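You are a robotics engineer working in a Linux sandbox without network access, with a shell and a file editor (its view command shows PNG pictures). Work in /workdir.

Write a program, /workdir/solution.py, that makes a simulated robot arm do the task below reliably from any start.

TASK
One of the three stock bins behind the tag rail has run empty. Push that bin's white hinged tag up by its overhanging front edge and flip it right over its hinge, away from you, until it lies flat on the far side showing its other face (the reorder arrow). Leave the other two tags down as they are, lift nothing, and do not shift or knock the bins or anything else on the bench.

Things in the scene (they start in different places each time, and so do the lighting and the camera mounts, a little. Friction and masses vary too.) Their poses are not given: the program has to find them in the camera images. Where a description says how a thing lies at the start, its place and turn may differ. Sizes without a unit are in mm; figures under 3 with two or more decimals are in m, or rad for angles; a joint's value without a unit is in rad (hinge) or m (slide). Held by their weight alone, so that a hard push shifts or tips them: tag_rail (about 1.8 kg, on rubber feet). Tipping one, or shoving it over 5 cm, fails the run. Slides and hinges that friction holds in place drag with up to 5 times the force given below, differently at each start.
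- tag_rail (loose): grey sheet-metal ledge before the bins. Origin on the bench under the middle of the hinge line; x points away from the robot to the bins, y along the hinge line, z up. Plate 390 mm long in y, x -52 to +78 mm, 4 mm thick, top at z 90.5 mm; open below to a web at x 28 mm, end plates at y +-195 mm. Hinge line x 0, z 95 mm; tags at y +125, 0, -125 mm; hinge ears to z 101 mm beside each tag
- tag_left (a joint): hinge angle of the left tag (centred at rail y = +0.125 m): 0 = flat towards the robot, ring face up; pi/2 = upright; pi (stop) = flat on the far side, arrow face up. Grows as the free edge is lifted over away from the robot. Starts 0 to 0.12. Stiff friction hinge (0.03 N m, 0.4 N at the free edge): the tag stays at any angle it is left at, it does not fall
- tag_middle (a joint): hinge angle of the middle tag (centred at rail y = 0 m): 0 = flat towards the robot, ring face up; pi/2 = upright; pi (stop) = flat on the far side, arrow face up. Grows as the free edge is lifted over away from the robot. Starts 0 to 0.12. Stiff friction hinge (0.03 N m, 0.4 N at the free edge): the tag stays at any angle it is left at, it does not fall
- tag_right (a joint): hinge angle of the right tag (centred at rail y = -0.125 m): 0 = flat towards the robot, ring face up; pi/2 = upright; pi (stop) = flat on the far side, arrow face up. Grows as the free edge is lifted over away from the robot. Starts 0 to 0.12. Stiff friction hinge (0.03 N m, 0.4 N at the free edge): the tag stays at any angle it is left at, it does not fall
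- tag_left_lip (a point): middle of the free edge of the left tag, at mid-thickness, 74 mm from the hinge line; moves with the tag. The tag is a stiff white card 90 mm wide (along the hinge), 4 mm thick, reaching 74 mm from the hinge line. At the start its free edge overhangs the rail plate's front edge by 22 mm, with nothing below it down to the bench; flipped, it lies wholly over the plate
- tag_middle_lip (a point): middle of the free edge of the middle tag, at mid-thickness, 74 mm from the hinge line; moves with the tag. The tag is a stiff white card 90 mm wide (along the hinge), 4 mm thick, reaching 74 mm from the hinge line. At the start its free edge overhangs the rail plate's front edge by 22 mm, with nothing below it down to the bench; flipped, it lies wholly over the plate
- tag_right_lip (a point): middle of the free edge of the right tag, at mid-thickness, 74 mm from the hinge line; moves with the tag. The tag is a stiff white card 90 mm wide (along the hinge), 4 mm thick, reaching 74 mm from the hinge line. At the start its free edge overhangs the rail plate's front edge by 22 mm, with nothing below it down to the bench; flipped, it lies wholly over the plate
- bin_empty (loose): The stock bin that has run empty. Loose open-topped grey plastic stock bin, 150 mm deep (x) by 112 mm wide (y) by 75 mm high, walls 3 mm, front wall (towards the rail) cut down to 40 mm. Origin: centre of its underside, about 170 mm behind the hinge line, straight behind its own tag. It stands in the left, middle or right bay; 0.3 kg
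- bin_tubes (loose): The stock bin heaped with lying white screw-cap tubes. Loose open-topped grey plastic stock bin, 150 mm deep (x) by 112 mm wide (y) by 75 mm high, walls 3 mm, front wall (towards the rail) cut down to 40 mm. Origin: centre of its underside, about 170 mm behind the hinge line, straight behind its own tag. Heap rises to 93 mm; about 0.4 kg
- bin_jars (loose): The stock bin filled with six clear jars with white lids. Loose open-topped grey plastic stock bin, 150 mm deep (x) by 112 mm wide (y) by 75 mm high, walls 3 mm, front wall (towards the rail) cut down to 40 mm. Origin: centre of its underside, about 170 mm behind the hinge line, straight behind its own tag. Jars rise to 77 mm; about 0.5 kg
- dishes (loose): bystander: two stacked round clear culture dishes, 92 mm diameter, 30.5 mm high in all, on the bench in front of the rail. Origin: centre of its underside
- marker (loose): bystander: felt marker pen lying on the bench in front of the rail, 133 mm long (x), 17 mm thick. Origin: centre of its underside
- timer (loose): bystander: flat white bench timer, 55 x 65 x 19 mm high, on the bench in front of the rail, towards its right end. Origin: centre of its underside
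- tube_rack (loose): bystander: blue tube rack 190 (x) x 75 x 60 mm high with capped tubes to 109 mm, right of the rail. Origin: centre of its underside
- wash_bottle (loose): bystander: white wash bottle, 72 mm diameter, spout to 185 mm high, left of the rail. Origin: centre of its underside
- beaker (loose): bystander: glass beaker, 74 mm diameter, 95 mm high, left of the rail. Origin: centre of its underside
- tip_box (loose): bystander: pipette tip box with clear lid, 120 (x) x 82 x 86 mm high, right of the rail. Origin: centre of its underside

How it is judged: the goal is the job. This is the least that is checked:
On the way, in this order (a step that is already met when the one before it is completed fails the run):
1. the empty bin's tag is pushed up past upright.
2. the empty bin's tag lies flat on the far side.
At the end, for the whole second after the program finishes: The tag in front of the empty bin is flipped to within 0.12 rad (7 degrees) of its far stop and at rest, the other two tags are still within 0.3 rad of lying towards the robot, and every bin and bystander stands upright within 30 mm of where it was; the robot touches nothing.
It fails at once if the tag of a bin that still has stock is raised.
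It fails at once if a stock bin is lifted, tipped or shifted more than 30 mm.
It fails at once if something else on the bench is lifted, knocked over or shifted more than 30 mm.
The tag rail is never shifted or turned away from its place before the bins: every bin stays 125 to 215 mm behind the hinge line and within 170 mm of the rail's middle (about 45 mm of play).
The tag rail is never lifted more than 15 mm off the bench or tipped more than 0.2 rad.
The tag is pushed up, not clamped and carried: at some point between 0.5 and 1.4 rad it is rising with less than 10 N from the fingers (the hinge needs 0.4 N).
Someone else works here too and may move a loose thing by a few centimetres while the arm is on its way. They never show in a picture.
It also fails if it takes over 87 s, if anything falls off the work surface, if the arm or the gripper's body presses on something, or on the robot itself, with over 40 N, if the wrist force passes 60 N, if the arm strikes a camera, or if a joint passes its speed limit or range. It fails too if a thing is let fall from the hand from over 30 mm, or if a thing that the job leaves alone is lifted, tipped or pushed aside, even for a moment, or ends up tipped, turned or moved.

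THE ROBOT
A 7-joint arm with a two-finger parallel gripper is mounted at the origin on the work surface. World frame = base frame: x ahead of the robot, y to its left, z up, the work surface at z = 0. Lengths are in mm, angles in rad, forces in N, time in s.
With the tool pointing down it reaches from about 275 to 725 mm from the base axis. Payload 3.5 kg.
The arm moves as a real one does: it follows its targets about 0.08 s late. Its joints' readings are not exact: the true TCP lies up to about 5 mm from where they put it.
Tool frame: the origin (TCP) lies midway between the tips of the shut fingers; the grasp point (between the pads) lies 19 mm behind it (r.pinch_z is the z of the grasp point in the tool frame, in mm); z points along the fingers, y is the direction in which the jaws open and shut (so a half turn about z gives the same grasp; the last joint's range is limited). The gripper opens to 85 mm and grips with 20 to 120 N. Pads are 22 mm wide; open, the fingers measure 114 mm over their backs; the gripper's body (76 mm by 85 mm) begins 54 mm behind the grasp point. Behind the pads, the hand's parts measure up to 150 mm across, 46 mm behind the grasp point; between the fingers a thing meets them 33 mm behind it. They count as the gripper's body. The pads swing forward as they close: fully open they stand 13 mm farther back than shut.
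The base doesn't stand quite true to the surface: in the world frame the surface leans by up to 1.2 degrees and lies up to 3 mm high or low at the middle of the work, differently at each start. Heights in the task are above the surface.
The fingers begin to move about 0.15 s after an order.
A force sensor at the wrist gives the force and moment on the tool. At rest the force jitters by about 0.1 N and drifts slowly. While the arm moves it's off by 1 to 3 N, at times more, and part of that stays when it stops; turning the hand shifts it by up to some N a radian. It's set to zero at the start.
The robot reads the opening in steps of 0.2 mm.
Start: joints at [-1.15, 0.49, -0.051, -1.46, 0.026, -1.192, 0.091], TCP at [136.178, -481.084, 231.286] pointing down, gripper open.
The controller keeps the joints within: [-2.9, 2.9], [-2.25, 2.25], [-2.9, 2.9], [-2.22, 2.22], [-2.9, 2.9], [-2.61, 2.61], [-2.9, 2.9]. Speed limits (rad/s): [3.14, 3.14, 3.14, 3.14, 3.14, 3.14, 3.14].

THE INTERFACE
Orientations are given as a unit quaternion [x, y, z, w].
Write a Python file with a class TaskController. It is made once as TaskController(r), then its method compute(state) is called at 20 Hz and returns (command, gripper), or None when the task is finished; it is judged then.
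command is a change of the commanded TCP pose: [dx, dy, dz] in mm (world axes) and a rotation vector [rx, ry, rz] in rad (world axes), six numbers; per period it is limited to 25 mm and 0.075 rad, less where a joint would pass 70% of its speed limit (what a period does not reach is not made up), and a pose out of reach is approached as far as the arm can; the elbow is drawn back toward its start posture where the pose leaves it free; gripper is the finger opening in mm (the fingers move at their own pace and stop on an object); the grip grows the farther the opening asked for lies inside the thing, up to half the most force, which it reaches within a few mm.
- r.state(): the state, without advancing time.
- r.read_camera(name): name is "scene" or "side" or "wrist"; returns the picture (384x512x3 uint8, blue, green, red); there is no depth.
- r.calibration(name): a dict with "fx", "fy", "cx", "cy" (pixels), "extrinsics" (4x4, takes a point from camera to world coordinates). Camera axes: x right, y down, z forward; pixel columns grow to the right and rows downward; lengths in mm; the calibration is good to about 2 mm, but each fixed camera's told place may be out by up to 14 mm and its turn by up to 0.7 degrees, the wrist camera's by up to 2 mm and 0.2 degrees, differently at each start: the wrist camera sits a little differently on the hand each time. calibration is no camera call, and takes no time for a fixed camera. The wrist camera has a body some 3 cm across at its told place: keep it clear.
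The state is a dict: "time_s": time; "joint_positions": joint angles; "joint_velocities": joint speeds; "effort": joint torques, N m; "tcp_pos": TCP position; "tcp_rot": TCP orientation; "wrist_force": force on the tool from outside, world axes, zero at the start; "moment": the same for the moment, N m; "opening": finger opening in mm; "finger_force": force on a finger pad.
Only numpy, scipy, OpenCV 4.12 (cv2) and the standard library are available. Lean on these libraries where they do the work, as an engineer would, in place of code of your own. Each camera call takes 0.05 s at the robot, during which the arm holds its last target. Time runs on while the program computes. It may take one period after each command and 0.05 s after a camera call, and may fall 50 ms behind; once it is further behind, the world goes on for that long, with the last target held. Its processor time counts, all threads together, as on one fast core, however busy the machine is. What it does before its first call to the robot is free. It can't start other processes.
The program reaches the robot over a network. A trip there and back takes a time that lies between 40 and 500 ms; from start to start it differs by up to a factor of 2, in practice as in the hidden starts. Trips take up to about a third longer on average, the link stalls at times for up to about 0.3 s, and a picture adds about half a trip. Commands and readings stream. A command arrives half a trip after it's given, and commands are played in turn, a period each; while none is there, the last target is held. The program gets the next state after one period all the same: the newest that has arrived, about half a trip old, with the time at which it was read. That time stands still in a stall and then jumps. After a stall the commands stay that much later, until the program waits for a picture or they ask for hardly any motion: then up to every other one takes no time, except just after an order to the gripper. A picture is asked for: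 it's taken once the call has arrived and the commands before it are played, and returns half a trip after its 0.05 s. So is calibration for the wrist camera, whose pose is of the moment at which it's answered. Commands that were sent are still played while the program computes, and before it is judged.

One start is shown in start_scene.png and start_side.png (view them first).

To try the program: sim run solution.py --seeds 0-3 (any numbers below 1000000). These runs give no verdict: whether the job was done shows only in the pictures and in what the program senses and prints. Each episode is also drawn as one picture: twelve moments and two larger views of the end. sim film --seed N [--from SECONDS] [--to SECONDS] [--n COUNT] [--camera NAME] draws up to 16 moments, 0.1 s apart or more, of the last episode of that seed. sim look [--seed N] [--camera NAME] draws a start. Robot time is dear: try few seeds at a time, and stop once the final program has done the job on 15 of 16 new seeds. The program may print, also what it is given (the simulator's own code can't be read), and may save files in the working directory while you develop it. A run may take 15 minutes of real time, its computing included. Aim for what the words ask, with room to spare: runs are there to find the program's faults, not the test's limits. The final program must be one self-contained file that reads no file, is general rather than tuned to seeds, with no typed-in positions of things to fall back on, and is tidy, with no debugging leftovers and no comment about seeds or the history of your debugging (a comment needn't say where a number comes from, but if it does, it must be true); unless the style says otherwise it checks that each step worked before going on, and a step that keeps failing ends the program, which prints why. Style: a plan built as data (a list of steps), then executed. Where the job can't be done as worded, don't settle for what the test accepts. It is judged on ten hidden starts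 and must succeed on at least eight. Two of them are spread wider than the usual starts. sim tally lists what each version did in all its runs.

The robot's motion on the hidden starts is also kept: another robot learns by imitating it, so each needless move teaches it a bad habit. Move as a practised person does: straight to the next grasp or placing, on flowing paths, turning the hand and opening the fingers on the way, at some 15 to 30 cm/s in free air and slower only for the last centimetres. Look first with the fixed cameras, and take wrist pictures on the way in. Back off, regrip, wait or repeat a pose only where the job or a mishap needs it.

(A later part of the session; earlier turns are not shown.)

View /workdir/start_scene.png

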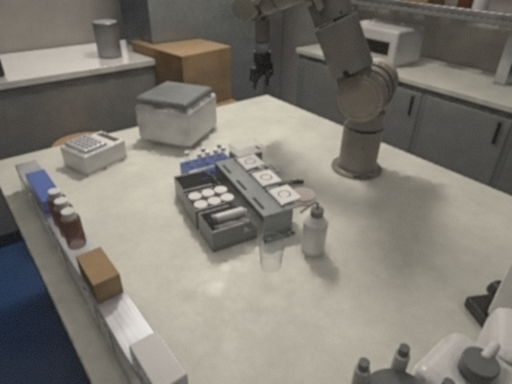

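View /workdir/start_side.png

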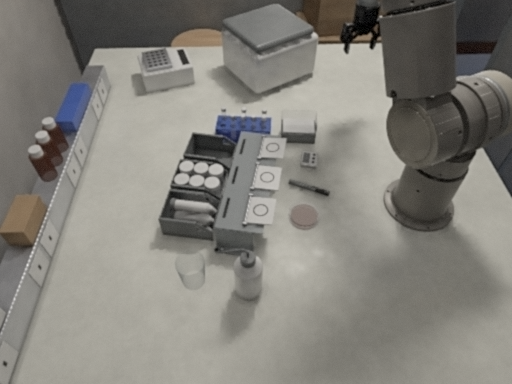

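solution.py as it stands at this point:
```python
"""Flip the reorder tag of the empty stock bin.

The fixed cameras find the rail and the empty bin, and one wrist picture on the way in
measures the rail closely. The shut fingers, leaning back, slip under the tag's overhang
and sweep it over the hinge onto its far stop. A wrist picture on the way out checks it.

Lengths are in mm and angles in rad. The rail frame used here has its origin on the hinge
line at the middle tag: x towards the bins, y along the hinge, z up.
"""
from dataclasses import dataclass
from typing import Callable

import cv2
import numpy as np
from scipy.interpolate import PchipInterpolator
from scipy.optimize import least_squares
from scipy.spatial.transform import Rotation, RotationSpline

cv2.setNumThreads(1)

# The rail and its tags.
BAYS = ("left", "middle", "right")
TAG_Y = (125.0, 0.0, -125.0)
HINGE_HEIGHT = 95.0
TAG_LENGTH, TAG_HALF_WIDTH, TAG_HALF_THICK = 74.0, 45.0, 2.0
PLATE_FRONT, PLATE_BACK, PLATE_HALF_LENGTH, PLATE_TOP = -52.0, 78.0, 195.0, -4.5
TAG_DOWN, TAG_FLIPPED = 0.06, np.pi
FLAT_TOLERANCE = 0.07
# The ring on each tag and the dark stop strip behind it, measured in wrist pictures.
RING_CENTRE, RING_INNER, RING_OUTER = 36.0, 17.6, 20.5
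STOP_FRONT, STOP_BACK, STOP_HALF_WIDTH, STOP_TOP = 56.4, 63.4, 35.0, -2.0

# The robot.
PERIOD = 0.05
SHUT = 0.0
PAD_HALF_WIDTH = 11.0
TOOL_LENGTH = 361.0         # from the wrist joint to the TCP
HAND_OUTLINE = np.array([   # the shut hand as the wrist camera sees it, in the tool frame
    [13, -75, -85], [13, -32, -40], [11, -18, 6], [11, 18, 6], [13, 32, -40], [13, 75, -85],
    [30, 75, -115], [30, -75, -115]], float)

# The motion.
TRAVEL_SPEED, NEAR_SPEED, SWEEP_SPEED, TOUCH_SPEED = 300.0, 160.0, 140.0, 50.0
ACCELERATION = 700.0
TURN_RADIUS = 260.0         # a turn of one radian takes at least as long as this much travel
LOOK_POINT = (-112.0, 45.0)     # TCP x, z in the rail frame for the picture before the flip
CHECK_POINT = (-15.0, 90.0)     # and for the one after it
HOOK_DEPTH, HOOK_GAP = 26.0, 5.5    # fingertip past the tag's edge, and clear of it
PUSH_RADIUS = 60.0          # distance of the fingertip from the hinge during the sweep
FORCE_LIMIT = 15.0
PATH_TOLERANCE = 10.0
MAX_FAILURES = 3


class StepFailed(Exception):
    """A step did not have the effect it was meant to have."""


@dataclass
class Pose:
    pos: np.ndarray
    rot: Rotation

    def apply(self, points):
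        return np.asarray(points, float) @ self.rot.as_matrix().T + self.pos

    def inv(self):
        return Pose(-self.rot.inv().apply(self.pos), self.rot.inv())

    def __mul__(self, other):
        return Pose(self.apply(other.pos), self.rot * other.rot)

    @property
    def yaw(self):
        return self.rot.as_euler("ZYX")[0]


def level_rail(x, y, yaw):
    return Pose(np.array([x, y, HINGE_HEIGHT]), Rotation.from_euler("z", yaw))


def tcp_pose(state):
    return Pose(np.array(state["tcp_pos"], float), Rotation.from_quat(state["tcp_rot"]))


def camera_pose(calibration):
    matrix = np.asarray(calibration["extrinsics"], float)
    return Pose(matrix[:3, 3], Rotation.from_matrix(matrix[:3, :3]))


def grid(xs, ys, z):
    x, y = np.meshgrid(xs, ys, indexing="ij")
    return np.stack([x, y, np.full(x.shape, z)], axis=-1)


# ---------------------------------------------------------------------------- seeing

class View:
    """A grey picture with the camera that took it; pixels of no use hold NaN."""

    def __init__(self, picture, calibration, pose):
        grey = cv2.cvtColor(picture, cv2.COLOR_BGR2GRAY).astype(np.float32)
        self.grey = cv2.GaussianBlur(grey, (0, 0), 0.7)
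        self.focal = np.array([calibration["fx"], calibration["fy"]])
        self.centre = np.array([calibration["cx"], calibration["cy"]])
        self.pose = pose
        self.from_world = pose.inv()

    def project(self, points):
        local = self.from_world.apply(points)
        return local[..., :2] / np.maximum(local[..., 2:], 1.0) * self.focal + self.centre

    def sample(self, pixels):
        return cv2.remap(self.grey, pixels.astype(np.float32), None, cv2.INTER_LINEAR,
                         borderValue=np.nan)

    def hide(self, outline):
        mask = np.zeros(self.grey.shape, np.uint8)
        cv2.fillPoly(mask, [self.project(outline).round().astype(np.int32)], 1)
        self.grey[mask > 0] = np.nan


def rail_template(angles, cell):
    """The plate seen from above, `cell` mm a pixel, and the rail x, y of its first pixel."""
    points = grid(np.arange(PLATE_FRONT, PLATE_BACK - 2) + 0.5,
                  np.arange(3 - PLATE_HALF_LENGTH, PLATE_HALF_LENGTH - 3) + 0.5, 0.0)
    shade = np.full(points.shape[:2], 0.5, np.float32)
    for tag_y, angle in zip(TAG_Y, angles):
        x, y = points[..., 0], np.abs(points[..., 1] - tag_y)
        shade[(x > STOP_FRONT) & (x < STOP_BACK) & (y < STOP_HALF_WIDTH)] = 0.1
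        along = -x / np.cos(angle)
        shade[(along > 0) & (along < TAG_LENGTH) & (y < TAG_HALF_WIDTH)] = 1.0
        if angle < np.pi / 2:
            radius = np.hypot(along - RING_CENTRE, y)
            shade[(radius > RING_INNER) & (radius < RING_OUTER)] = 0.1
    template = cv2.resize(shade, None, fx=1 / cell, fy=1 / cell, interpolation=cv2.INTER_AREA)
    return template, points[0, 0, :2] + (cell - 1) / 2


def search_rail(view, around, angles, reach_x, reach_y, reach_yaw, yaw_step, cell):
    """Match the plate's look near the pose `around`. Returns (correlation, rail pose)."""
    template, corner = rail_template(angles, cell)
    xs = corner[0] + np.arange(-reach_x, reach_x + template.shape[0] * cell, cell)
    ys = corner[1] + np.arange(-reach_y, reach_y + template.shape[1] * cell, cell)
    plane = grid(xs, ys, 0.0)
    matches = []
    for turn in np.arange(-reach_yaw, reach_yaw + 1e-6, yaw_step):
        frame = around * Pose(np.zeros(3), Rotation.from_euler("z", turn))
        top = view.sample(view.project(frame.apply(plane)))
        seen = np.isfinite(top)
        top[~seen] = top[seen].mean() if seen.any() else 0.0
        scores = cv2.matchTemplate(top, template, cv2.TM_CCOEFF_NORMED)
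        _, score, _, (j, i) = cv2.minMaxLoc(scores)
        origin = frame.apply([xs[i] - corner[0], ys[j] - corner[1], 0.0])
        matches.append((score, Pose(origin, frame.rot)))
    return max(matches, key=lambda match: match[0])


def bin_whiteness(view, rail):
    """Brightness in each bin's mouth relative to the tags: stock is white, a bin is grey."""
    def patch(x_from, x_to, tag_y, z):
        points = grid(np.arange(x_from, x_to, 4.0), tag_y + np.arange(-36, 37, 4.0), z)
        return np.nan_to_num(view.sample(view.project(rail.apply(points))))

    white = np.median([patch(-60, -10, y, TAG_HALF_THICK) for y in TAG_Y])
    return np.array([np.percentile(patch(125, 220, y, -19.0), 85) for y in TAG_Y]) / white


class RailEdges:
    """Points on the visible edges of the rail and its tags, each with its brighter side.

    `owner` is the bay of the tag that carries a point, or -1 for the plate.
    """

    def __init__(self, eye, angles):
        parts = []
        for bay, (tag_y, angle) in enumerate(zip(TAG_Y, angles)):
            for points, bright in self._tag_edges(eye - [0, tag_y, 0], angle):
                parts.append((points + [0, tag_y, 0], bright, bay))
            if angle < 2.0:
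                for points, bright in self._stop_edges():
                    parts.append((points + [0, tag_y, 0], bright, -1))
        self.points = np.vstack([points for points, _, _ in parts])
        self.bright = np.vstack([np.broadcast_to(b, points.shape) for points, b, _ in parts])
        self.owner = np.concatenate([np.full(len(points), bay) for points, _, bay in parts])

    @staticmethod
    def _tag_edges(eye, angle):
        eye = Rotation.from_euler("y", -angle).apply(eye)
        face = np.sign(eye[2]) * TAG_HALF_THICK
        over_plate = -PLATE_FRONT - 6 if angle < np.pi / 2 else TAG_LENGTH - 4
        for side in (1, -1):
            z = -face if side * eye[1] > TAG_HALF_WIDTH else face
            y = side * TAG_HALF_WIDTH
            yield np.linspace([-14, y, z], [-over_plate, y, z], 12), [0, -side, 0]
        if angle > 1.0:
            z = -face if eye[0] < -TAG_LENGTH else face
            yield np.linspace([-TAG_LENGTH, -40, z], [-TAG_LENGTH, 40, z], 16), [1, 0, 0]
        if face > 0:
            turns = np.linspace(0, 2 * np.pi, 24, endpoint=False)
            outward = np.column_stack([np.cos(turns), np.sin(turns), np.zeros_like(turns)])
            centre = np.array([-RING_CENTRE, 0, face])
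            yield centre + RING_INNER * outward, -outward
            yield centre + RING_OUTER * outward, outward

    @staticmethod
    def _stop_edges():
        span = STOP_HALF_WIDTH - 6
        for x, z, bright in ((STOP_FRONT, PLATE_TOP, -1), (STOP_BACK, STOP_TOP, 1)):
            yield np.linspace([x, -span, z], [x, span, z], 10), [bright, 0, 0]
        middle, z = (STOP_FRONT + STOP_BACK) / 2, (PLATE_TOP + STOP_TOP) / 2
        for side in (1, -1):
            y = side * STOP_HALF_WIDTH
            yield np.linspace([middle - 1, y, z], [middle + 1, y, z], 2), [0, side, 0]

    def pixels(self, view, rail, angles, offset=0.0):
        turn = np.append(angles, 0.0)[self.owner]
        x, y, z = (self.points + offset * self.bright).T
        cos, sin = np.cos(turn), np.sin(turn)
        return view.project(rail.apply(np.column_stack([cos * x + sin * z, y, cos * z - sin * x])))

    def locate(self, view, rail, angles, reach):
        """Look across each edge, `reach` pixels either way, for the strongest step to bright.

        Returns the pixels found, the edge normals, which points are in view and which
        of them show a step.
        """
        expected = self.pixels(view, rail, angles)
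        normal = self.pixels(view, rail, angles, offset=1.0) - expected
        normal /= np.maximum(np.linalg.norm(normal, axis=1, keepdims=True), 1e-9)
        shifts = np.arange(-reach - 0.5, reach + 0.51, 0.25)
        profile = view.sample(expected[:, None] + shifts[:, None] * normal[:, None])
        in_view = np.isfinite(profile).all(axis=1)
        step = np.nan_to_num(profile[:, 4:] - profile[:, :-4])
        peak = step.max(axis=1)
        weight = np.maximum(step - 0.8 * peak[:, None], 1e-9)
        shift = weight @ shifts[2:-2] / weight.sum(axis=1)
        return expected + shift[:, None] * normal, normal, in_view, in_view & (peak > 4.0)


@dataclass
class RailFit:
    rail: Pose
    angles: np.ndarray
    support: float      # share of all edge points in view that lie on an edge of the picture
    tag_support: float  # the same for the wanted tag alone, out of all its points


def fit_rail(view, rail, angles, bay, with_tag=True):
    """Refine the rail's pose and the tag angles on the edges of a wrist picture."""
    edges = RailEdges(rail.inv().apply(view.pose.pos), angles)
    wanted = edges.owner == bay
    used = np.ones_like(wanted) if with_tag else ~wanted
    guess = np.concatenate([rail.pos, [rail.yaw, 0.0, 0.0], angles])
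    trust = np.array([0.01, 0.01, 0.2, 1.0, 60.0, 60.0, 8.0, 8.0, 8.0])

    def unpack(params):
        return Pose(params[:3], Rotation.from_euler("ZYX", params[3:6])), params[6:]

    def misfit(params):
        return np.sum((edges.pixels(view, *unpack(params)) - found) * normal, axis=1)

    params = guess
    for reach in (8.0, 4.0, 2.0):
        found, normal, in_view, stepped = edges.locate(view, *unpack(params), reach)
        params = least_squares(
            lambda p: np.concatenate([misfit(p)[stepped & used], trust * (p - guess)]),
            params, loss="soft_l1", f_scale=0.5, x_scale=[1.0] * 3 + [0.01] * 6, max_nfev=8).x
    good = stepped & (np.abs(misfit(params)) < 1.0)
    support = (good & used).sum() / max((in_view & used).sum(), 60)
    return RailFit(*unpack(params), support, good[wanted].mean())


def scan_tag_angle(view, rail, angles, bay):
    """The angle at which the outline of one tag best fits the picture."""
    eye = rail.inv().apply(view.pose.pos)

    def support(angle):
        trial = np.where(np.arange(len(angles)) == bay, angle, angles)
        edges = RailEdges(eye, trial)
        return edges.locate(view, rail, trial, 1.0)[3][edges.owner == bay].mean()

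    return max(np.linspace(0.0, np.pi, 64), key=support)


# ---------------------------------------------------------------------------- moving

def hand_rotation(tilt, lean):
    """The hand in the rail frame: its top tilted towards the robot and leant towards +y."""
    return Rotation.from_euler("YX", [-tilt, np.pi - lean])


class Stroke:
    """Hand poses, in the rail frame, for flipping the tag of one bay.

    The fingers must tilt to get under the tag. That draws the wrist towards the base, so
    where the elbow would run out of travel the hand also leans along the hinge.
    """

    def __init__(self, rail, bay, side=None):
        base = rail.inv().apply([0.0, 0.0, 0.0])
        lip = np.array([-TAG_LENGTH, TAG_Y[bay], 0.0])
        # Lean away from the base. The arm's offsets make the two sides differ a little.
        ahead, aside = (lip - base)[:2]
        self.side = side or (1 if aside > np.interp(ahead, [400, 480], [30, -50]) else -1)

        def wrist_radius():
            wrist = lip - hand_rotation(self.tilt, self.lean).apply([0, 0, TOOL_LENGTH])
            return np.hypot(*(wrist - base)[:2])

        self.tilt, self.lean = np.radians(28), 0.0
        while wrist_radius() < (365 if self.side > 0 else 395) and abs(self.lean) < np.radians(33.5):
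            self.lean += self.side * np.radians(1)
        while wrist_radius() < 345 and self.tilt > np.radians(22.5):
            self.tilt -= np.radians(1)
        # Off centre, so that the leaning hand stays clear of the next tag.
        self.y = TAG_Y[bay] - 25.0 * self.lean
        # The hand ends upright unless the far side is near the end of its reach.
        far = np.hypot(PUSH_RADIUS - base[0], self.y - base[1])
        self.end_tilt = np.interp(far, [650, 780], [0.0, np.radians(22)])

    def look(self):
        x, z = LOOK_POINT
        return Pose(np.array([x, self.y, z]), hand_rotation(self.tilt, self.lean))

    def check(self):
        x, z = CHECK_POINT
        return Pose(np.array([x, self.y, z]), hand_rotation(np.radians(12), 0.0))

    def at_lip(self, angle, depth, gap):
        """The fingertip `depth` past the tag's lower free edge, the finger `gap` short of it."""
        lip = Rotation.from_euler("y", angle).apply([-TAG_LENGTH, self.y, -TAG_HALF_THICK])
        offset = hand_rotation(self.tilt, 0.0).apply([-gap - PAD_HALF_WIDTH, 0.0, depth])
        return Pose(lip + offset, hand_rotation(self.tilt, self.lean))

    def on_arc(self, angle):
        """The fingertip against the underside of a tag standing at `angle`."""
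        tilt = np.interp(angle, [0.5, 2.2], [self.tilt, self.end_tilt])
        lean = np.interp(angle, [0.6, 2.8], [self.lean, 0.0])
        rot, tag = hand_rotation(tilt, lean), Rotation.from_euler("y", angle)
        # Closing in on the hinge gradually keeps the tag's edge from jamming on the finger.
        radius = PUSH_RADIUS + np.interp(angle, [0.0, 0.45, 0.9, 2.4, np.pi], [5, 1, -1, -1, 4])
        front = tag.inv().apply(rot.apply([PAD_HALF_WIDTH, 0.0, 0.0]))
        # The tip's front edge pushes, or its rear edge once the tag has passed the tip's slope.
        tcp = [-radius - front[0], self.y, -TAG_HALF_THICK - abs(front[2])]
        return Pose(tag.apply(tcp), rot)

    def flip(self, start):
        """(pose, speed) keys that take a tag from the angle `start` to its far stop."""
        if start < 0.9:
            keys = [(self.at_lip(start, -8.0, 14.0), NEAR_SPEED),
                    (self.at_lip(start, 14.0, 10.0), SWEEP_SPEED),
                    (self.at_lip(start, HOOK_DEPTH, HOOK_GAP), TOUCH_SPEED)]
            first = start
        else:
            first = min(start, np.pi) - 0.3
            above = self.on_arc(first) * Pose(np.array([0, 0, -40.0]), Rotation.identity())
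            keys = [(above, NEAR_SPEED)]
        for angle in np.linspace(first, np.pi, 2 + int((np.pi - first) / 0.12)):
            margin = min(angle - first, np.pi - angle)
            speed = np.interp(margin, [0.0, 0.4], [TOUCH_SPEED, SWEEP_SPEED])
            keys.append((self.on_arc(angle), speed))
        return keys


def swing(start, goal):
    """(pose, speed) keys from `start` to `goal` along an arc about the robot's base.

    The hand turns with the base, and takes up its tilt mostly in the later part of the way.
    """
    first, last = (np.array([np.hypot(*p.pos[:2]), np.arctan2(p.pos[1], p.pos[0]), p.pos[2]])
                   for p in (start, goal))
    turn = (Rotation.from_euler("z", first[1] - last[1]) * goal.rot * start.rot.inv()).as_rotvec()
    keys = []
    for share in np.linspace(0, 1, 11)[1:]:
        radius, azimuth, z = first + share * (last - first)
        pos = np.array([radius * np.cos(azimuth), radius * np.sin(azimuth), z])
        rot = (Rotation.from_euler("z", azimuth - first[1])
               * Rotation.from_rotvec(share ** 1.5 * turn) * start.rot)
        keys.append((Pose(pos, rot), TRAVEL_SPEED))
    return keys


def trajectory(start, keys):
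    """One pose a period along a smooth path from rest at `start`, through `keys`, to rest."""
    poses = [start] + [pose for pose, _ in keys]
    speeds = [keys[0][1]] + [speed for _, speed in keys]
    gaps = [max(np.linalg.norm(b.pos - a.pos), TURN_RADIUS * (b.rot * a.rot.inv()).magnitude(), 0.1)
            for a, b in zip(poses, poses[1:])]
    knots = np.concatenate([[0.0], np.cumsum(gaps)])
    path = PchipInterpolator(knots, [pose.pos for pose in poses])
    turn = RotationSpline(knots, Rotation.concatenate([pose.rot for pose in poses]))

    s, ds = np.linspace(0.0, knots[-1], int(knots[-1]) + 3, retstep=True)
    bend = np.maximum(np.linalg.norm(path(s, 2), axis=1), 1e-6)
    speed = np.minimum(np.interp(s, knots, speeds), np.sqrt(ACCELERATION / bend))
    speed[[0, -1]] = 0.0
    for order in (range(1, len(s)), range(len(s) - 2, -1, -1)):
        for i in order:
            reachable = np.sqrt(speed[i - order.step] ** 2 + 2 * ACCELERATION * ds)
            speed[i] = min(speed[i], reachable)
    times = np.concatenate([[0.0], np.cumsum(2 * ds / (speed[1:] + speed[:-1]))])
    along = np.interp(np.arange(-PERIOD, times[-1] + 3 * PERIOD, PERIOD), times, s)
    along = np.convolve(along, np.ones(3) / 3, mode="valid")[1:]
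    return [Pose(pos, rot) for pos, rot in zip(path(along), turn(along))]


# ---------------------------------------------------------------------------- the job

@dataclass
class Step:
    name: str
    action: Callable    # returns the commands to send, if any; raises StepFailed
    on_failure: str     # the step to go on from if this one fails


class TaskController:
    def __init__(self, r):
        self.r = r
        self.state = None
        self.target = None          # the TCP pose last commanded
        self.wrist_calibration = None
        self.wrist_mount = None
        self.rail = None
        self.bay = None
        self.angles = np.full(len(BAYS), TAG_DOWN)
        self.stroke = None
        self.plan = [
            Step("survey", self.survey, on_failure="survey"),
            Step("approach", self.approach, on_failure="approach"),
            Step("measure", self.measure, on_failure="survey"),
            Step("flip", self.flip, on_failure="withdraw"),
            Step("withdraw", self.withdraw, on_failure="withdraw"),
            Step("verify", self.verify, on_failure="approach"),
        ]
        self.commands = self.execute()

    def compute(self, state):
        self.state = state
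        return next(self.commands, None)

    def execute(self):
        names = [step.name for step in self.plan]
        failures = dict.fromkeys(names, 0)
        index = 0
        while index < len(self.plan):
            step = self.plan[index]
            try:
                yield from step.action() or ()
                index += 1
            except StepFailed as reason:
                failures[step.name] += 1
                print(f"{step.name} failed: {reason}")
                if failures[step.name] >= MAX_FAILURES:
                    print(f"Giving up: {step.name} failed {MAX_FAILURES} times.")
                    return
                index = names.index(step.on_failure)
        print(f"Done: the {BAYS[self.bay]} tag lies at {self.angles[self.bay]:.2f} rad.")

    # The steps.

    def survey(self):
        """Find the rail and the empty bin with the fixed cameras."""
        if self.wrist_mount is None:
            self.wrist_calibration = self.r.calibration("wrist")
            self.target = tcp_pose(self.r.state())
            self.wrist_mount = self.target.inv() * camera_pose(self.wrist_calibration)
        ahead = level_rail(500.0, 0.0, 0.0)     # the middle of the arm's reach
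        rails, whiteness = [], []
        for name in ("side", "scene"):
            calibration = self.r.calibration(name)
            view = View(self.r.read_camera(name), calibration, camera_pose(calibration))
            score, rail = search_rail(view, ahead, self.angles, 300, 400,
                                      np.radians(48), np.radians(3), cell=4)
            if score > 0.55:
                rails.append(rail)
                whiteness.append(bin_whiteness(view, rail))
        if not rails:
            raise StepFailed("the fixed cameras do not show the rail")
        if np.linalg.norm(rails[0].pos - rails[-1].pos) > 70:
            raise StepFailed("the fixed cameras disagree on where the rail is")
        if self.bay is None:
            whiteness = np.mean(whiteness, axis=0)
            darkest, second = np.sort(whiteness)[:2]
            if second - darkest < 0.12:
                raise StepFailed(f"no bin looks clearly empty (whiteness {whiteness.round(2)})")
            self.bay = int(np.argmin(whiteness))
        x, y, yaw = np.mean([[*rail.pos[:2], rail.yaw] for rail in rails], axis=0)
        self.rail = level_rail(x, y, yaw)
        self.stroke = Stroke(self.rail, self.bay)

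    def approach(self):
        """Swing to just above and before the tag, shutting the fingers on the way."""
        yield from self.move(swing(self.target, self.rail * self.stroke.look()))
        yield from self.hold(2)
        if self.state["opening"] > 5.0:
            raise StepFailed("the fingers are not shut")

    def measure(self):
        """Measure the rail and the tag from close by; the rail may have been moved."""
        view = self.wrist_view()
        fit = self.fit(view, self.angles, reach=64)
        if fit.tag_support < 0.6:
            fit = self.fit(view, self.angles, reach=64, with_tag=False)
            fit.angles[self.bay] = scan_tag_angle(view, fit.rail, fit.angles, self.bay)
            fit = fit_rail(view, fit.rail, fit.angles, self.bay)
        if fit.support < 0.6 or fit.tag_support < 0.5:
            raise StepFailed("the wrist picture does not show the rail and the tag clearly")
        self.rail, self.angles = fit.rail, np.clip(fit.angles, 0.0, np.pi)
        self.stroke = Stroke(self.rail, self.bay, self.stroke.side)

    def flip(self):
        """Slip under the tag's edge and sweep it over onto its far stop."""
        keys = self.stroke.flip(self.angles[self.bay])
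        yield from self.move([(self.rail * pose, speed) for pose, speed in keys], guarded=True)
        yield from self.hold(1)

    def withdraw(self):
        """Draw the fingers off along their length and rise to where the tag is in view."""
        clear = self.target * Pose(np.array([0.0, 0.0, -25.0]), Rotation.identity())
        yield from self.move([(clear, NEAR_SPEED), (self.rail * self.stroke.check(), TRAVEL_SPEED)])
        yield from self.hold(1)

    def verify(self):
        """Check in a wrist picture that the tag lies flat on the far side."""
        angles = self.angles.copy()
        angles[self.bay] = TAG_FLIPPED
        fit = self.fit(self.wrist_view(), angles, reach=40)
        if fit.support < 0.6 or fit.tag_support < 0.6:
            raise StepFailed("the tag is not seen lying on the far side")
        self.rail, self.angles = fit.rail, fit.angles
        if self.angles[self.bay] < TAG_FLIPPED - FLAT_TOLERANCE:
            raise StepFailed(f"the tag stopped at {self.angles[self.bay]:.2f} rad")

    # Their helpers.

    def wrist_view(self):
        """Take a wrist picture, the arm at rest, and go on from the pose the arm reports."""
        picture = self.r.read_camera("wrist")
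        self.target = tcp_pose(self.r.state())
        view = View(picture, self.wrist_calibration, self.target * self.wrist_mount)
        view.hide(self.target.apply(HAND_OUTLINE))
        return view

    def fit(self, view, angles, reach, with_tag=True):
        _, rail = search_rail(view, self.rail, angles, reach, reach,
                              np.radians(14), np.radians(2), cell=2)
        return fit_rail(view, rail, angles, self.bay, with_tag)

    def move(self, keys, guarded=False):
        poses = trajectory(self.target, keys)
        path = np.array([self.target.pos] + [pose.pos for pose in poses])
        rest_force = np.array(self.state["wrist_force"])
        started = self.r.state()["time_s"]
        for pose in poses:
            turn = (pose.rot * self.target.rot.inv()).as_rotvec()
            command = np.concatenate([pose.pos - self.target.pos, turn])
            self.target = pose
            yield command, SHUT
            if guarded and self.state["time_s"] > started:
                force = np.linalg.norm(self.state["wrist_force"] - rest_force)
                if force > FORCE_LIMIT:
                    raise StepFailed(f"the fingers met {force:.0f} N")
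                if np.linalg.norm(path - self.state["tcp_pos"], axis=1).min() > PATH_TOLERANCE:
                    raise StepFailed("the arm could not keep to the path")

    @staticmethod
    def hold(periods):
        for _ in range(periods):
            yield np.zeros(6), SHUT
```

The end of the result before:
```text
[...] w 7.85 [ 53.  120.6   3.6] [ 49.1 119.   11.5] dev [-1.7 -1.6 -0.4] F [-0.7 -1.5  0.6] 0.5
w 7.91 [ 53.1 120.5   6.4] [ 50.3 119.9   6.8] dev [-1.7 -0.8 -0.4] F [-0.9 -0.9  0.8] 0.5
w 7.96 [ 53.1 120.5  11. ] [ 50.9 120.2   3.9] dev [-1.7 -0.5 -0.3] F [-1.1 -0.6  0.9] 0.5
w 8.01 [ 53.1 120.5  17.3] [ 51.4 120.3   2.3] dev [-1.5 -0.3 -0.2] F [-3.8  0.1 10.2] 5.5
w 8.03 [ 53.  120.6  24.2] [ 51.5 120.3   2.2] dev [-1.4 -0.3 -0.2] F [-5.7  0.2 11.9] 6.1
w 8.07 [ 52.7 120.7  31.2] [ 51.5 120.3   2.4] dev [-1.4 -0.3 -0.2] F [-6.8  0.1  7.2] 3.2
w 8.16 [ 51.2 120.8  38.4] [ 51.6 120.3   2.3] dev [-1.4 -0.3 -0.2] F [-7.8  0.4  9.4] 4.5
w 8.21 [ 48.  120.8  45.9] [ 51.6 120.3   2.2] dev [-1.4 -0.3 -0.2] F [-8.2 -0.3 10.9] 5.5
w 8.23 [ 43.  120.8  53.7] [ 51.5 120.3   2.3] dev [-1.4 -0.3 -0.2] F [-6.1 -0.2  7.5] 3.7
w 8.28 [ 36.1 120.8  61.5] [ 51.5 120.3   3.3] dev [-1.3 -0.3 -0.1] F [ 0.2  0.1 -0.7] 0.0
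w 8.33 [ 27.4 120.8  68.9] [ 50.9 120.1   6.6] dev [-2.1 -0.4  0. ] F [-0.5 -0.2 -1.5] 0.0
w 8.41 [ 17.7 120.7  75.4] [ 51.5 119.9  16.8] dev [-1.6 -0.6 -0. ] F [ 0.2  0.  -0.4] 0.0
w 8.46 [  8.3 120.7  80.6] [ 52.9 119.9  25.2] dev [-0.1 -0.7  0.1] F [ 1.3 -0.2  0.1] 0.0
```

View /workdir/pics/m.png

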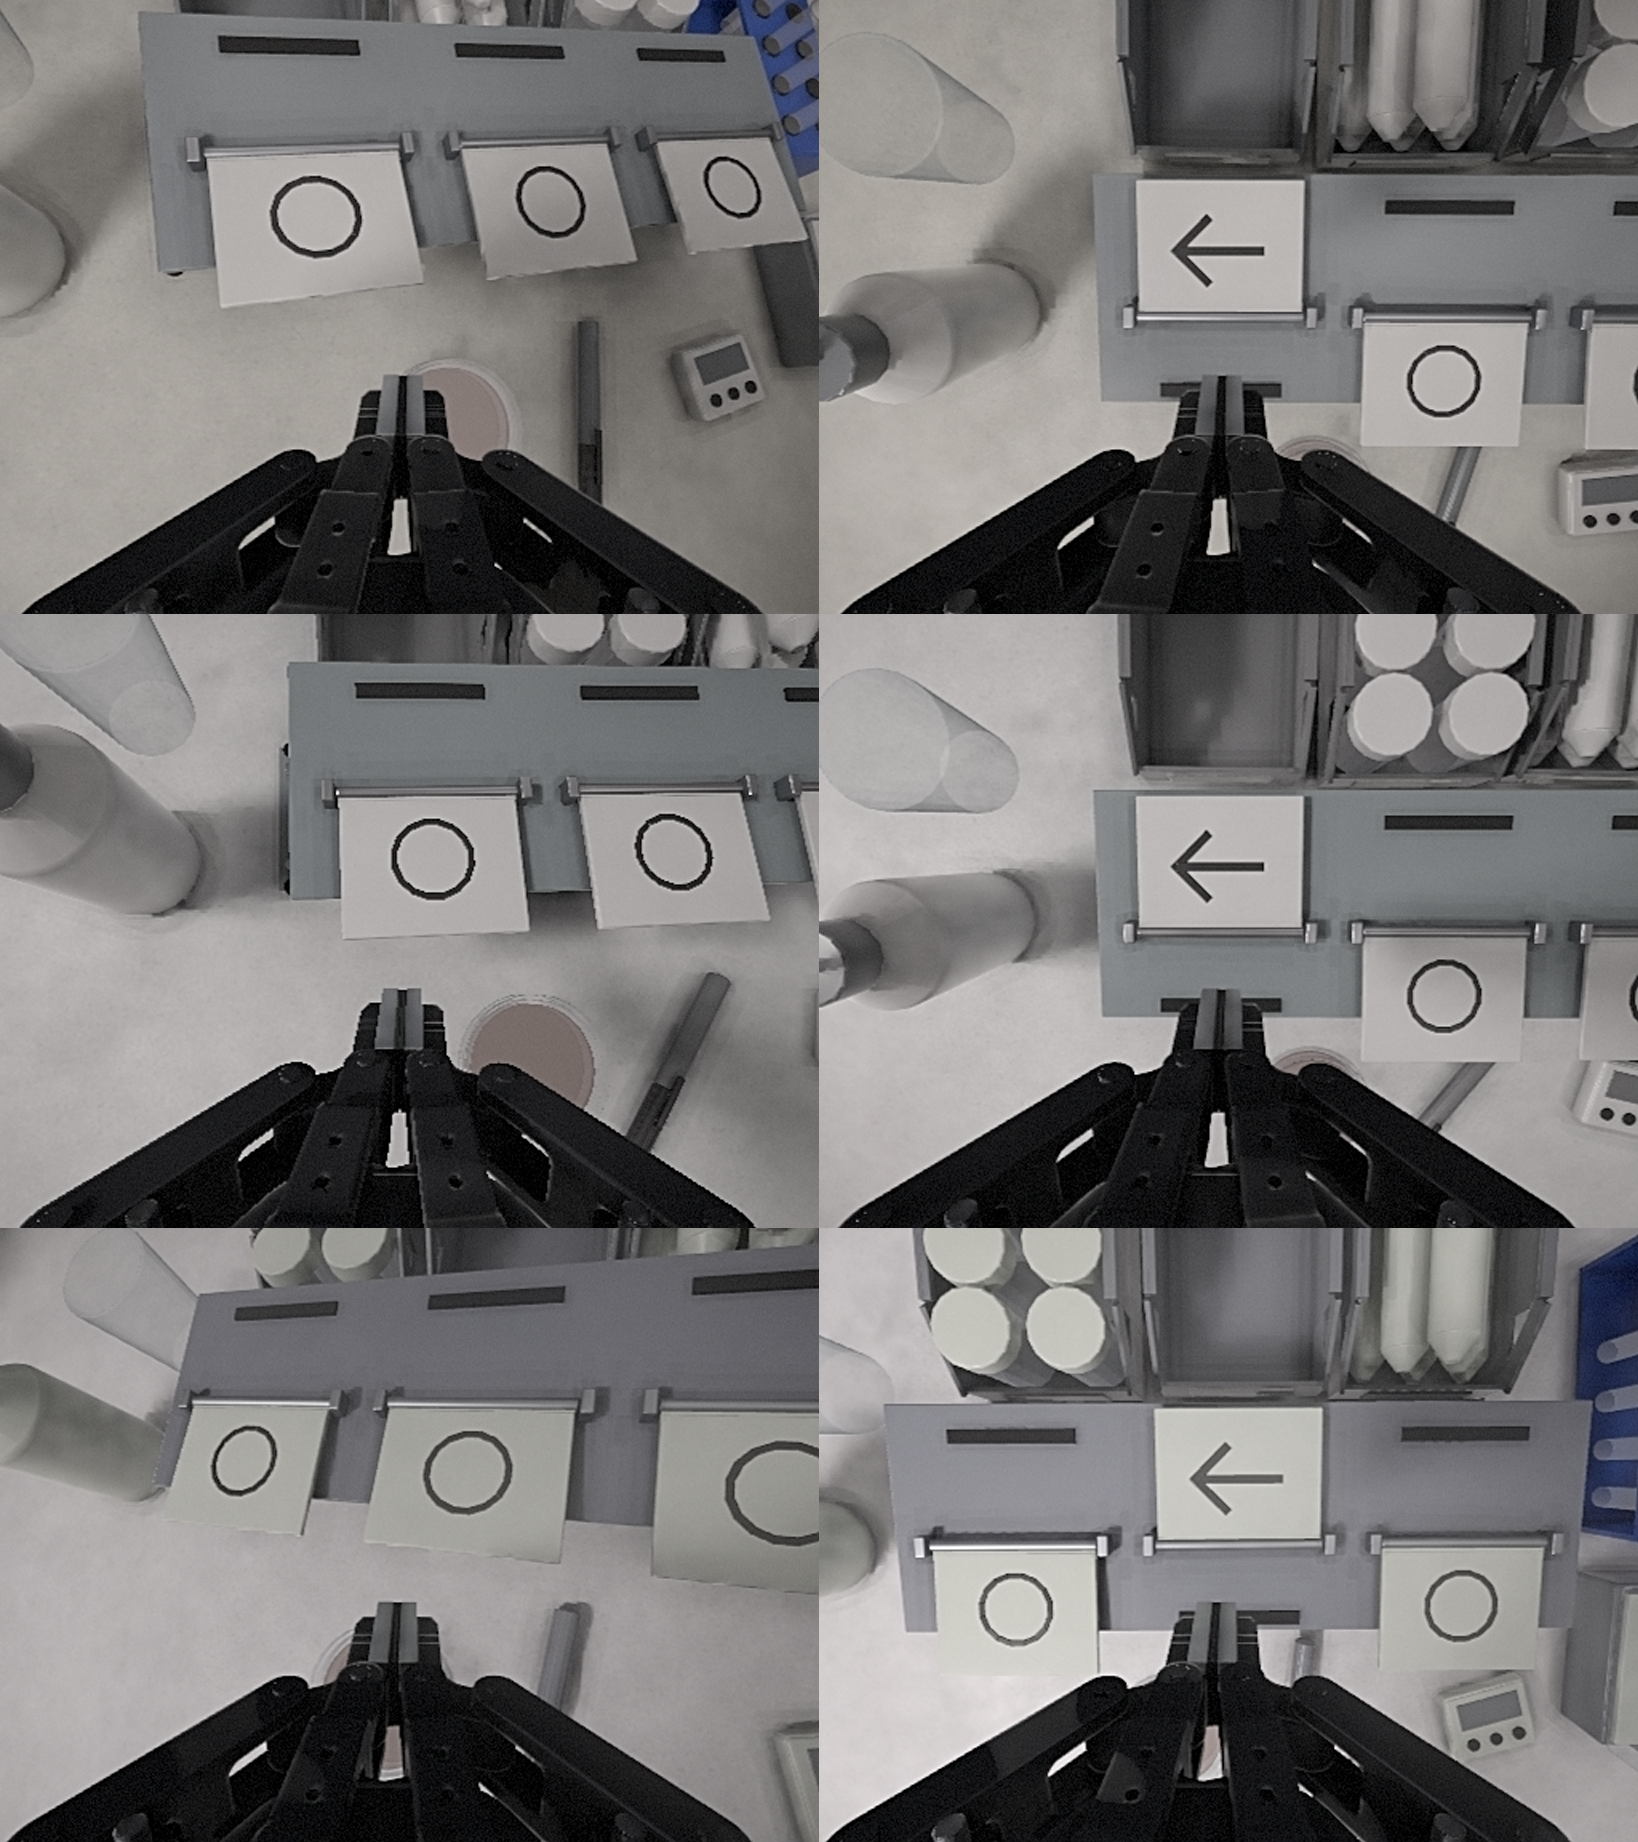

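```bash
cd /workdir; python3 - <<'E'
s=open('solution.py').read()
def rep(a,b):
    global s
    assert s.count(a)==1,a
    s=s.replace(a,b)
rep("""# The ring on each tag and the dark stop strip behind it, measured in wrist pictures.
RING_CENTRE, RING_INNER, RING_OUTER = 36.0, 17.6, 20.5
STOP_FRONT, STOP_BACK, STOP_HALF_WIDTH, STOP_TOP = 56.4, 63.4, 35.0, -2.0
""","""# As they appear in wrist pictures: the ring on each tag, the dark stop strip behind it,
# and how far inside its true outline a tag's white ends.
RING_CENTRE, RING_INNER, RING_OUTER = 36.0, 17.5, 20.65
STOP_FRONT, STOP_BACK, STOP_HALF_WIDTH, STOP_TOP = 56.3, 63.5, 35.1, -2.0
OUTLINE_INSET = 0.3
""")
rep("y = side * TAG_HALF_WIDTH\n","y = side * (TAG_HALF_WIDTH - OUTLINE_INSET)\n")
rep("""            z = -face if eye[0] < -TAG_LENGTH else face
            yield np.linspace([-TAG_LENGTH, -40, z], [-TAG_LENGTH, 40, z], 16), [1, 0, 0]
""","""            x, z = OUTLINE_INSET - TAG_LENGTH, -face if eye[0] < -TAG_LENGTH else face
            yield np.linspace([x, -40, z], [x, 40, z], 16), [1, 0, 0]
""")
rep("""FORCE_LIMIT = 15.0
""","""END_ANGLE = np.pi - 0.015   # the stop is stiff, so the sweep is aimed a hair short of it
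FORCE_LIMIT = 15.0
""")
rep('''    """A step did not have the effect it was meant to have."""
''','''    """A step did not have its effect. `resume` overrides the step to go on from."""

    def __init__(self, reason, resume=None):
        super().__init__(reason)
        self.resume = resume
''')
rep("names.index(step.on_failure)","names.index(reason.resume or step.on_failure)")
rep('''    @property
    def yaw''','''    def backed(self, distance):
        """This tool pose drawn back along the fingers."""
        return Pose(self.apply([0.0, 0.0, -distance]), self.rot)

    @property
    def yaw''')
rep('''    def flip(self, start):
        """(pose, speed) keys that take a tag from the angle `start` to its far stop."""''','''    def flip(self, start, end):
        """(pose, speed) keys that take a tag from the angle `start` to the angle `end`."""''')
rep("""            first = min(start, np.pi) - 0.3
            above = self.on_arc(first) * Pose(np.array([0, 0, -40.0]), Rotation.identity())
            keys = [(above, NEAR_SPEED)]
        for angle in np.linspace(first, np.pi, 2 + int((np.pi - first) / 0.12)):
            margin = min(angle - first, np.pi - angle)
""","""            first = start - 0.3
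            keys = [(self.on_arc(first).backed(40.0), NEAR_SPEED)]
        for angle in np.linspace(first, end, 2 + int((end - first) / 0.12)):
            margin = min(angle - first, end - angle)
""")
rep("""        self.stroke = None
""","""        self.stroke = None
        self.end_angle = END_ANGLE
""")
rep('self.flip, on_failure="withdraw"','self.flip, on_failure="approach"')
rep("""        keys = self.stroke.flip(self.angles[self.bay])
        yield from self.move([(self.rail * pose, speed) for pose, speed in keys], guarded=True)
        yield from self.hold(1)
""","""        keys = self.stroke.flip(self.angles[self.bay], self.end_angle)
        try:
            yield from self.move([(self.rail * pose, speed) for pose, speed in keys], guarded=True)
        except StepFailed:
            yield from self.move([(self.target.backed(70.0), NEAR_SPEED)])
            raise
""")
rep("""        clear = self.target * Pose(np.array([0.0, 0.0, -25.0]), Rotation.identity())
        yield from self.move([(clear, NEAR_SPEED), (self.rail * self.stroke.check(), TRAVEL_SPEED)])
""","""        yield from self.move([(self.target.backed(25.0), NEAR_SPEED),
                              (self.rail * self.stroke.check(), TRAVEL_SPEED)])
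""")
rep("""        self.rail, self.angles = fit.rail, fit.angles
        if self.angles[self.bay] < TAG_FLIPPED - FLAT_TOLERANCE:
            raise StepFailed(f"the tag stopped at {self.angles[self.bay]:.2f} rad")
""","""        self.angles = np.clip(fit.angles, 0.0, np.pi)
        short = TAG_FLIPPED - self.angles[self.bay]
        if short > FLAT_TOLERANCE:
            if np.linalg.norm(fit.rail.pos - self.rail.pos) > PATH_TOLERANCE:
                raise StepFailed("the rail has moved and the tag is not flat")
            self.end_angle += 0.7 * min(short, 0.1)
            raise StepFailed(f"the tag is {short:.2f} rad short of its stop", resume="flip")
""")
rep("""        self.target = tcp_pose(self.r.state())
        view = View(""","""        state = self.r.state()
        if np.abs(state["joint_velocities"]).max() < AT_REST:
            self.target = tcp_pose(state)
        else:   # a reading from before the arm stopped: ask for the pose instead
            self.target = camera_pose(self.r.calibration("wrist")) * self.wrist_mount.inv()
        view = View(""")
rep("""SHUT = 0.0
""","""SHUT = 0.0
AT_REST = 0.15              # joint speed, rad/s
""")
rep("""        started = self.r.state()["time_s"]
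""","")
rep("""            if guarded and self.state["time_s"] > started:
""","""            if guarded and np.linalg.norm(pose.pos - path[-1]) > 3.0:
""")
rep("""        rest_force = np.array(self.state["wrist_force"])
""","""        rest_force = np.array(self.r.state()["wrist_force"])
""")
open('solution.py','w').write(s)
w=open('dev/wrap.txt').read()
w=w.replace("s.pic=rc(n);return s.pic","s.pic=rc(n);print('  qd %.3f'%abs(r0.state()['joint_velocities']).max(),end='');return s.pic")
w=w.replace("            _pk.dump","""                W=[l for l in s.D['log'] if l[0] in('flip','withdraw')];R=Pose(s.D['measure'][0],Rotation.from_quat(s.D['measure'][1])).inv()
                A=R.apply([l[1]['tcp_pos'] for l in W]);ff=np.array([l[1]['finger_force'] for l in W]);i=(ff>.1).argmax();j=A[:,2].argmin()
                print('  rise before touch %.1f, touchF %.1f, end z %.1f, end ff %.1f'%(A[i,2]-A[j,2],ff[:i+12].max(),A[A[:,0]>35,2].min() if (A[:,0]>35).any() else 99,ff.max()))
            _pk.dump""")
open('dev/wrap.txt','w').write(w)
E
cat > dev/tv2.py <<'E'
import sys;sys.path.insert(0,'.')
from solution import *
import pickle,glob
np.set_printoptions(precision=3,suppress=True,linewidth=200)
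for f in sorted(glob.glob('data/r_*')):
    D=pickle.load(open(f,'rb'));rail=Pose(D['measure'][0],Rotation.from_quat(D['measure'][1]))
    k=np.abs(rail.inv().apply(D['w'][0][4])[1]-np.array(TAG_Y)).argmin()
    for i,w in enumerate(D['w'][:2]):
        v=View(w[0],w[1],Pose(w[2],Rotation.from_quat(w[3])));v.hide(Pose(w[4],Rotation.from_quat(w[5])).apply(HAND_OUTLINE))
        A=np.full(3,.06);A[k]=[.06,np.pi][i]
        s,r=search_rail(v,rail,A,40,40,.2,.035,2);F=fit_rail(v,r,A,k);print(f,k,i,F.rail.pos-rail.pos,F.angles,round(F.support,2),F.tag_support)
E
python3 dev/tv2.py
```

```text
data/r_495_-180.pkl 0 0 [-0.101  0.156  0.256] [0.096 0.015 0.065] 1.0 1.0
data/r_495_-180.pkl 0 1 [-1.096 -2.256 -1.66 ] [3.149 0.023 0.104] 1.0 1.0
data/r_538_-107.pkl 0 0 [-0.08   0.208  0.183] [0.032 0.051 0.028] 1.0 1.0
data/r_538_-107.pkl 0 1 [-1.235 -1.246 -2.53 ] [3.137 0.062 0.045] 1.0 1.0
data/r_568_85.pkl 1 0 [-0.005 -0.013  0.017] [0.058 0.088 0.007] 0.95 1.0
data/r_568_85.pkl 1 1 [-0.765  2.368 -3.583] [0.065 3.113 0.031] 1.0 1.0
```

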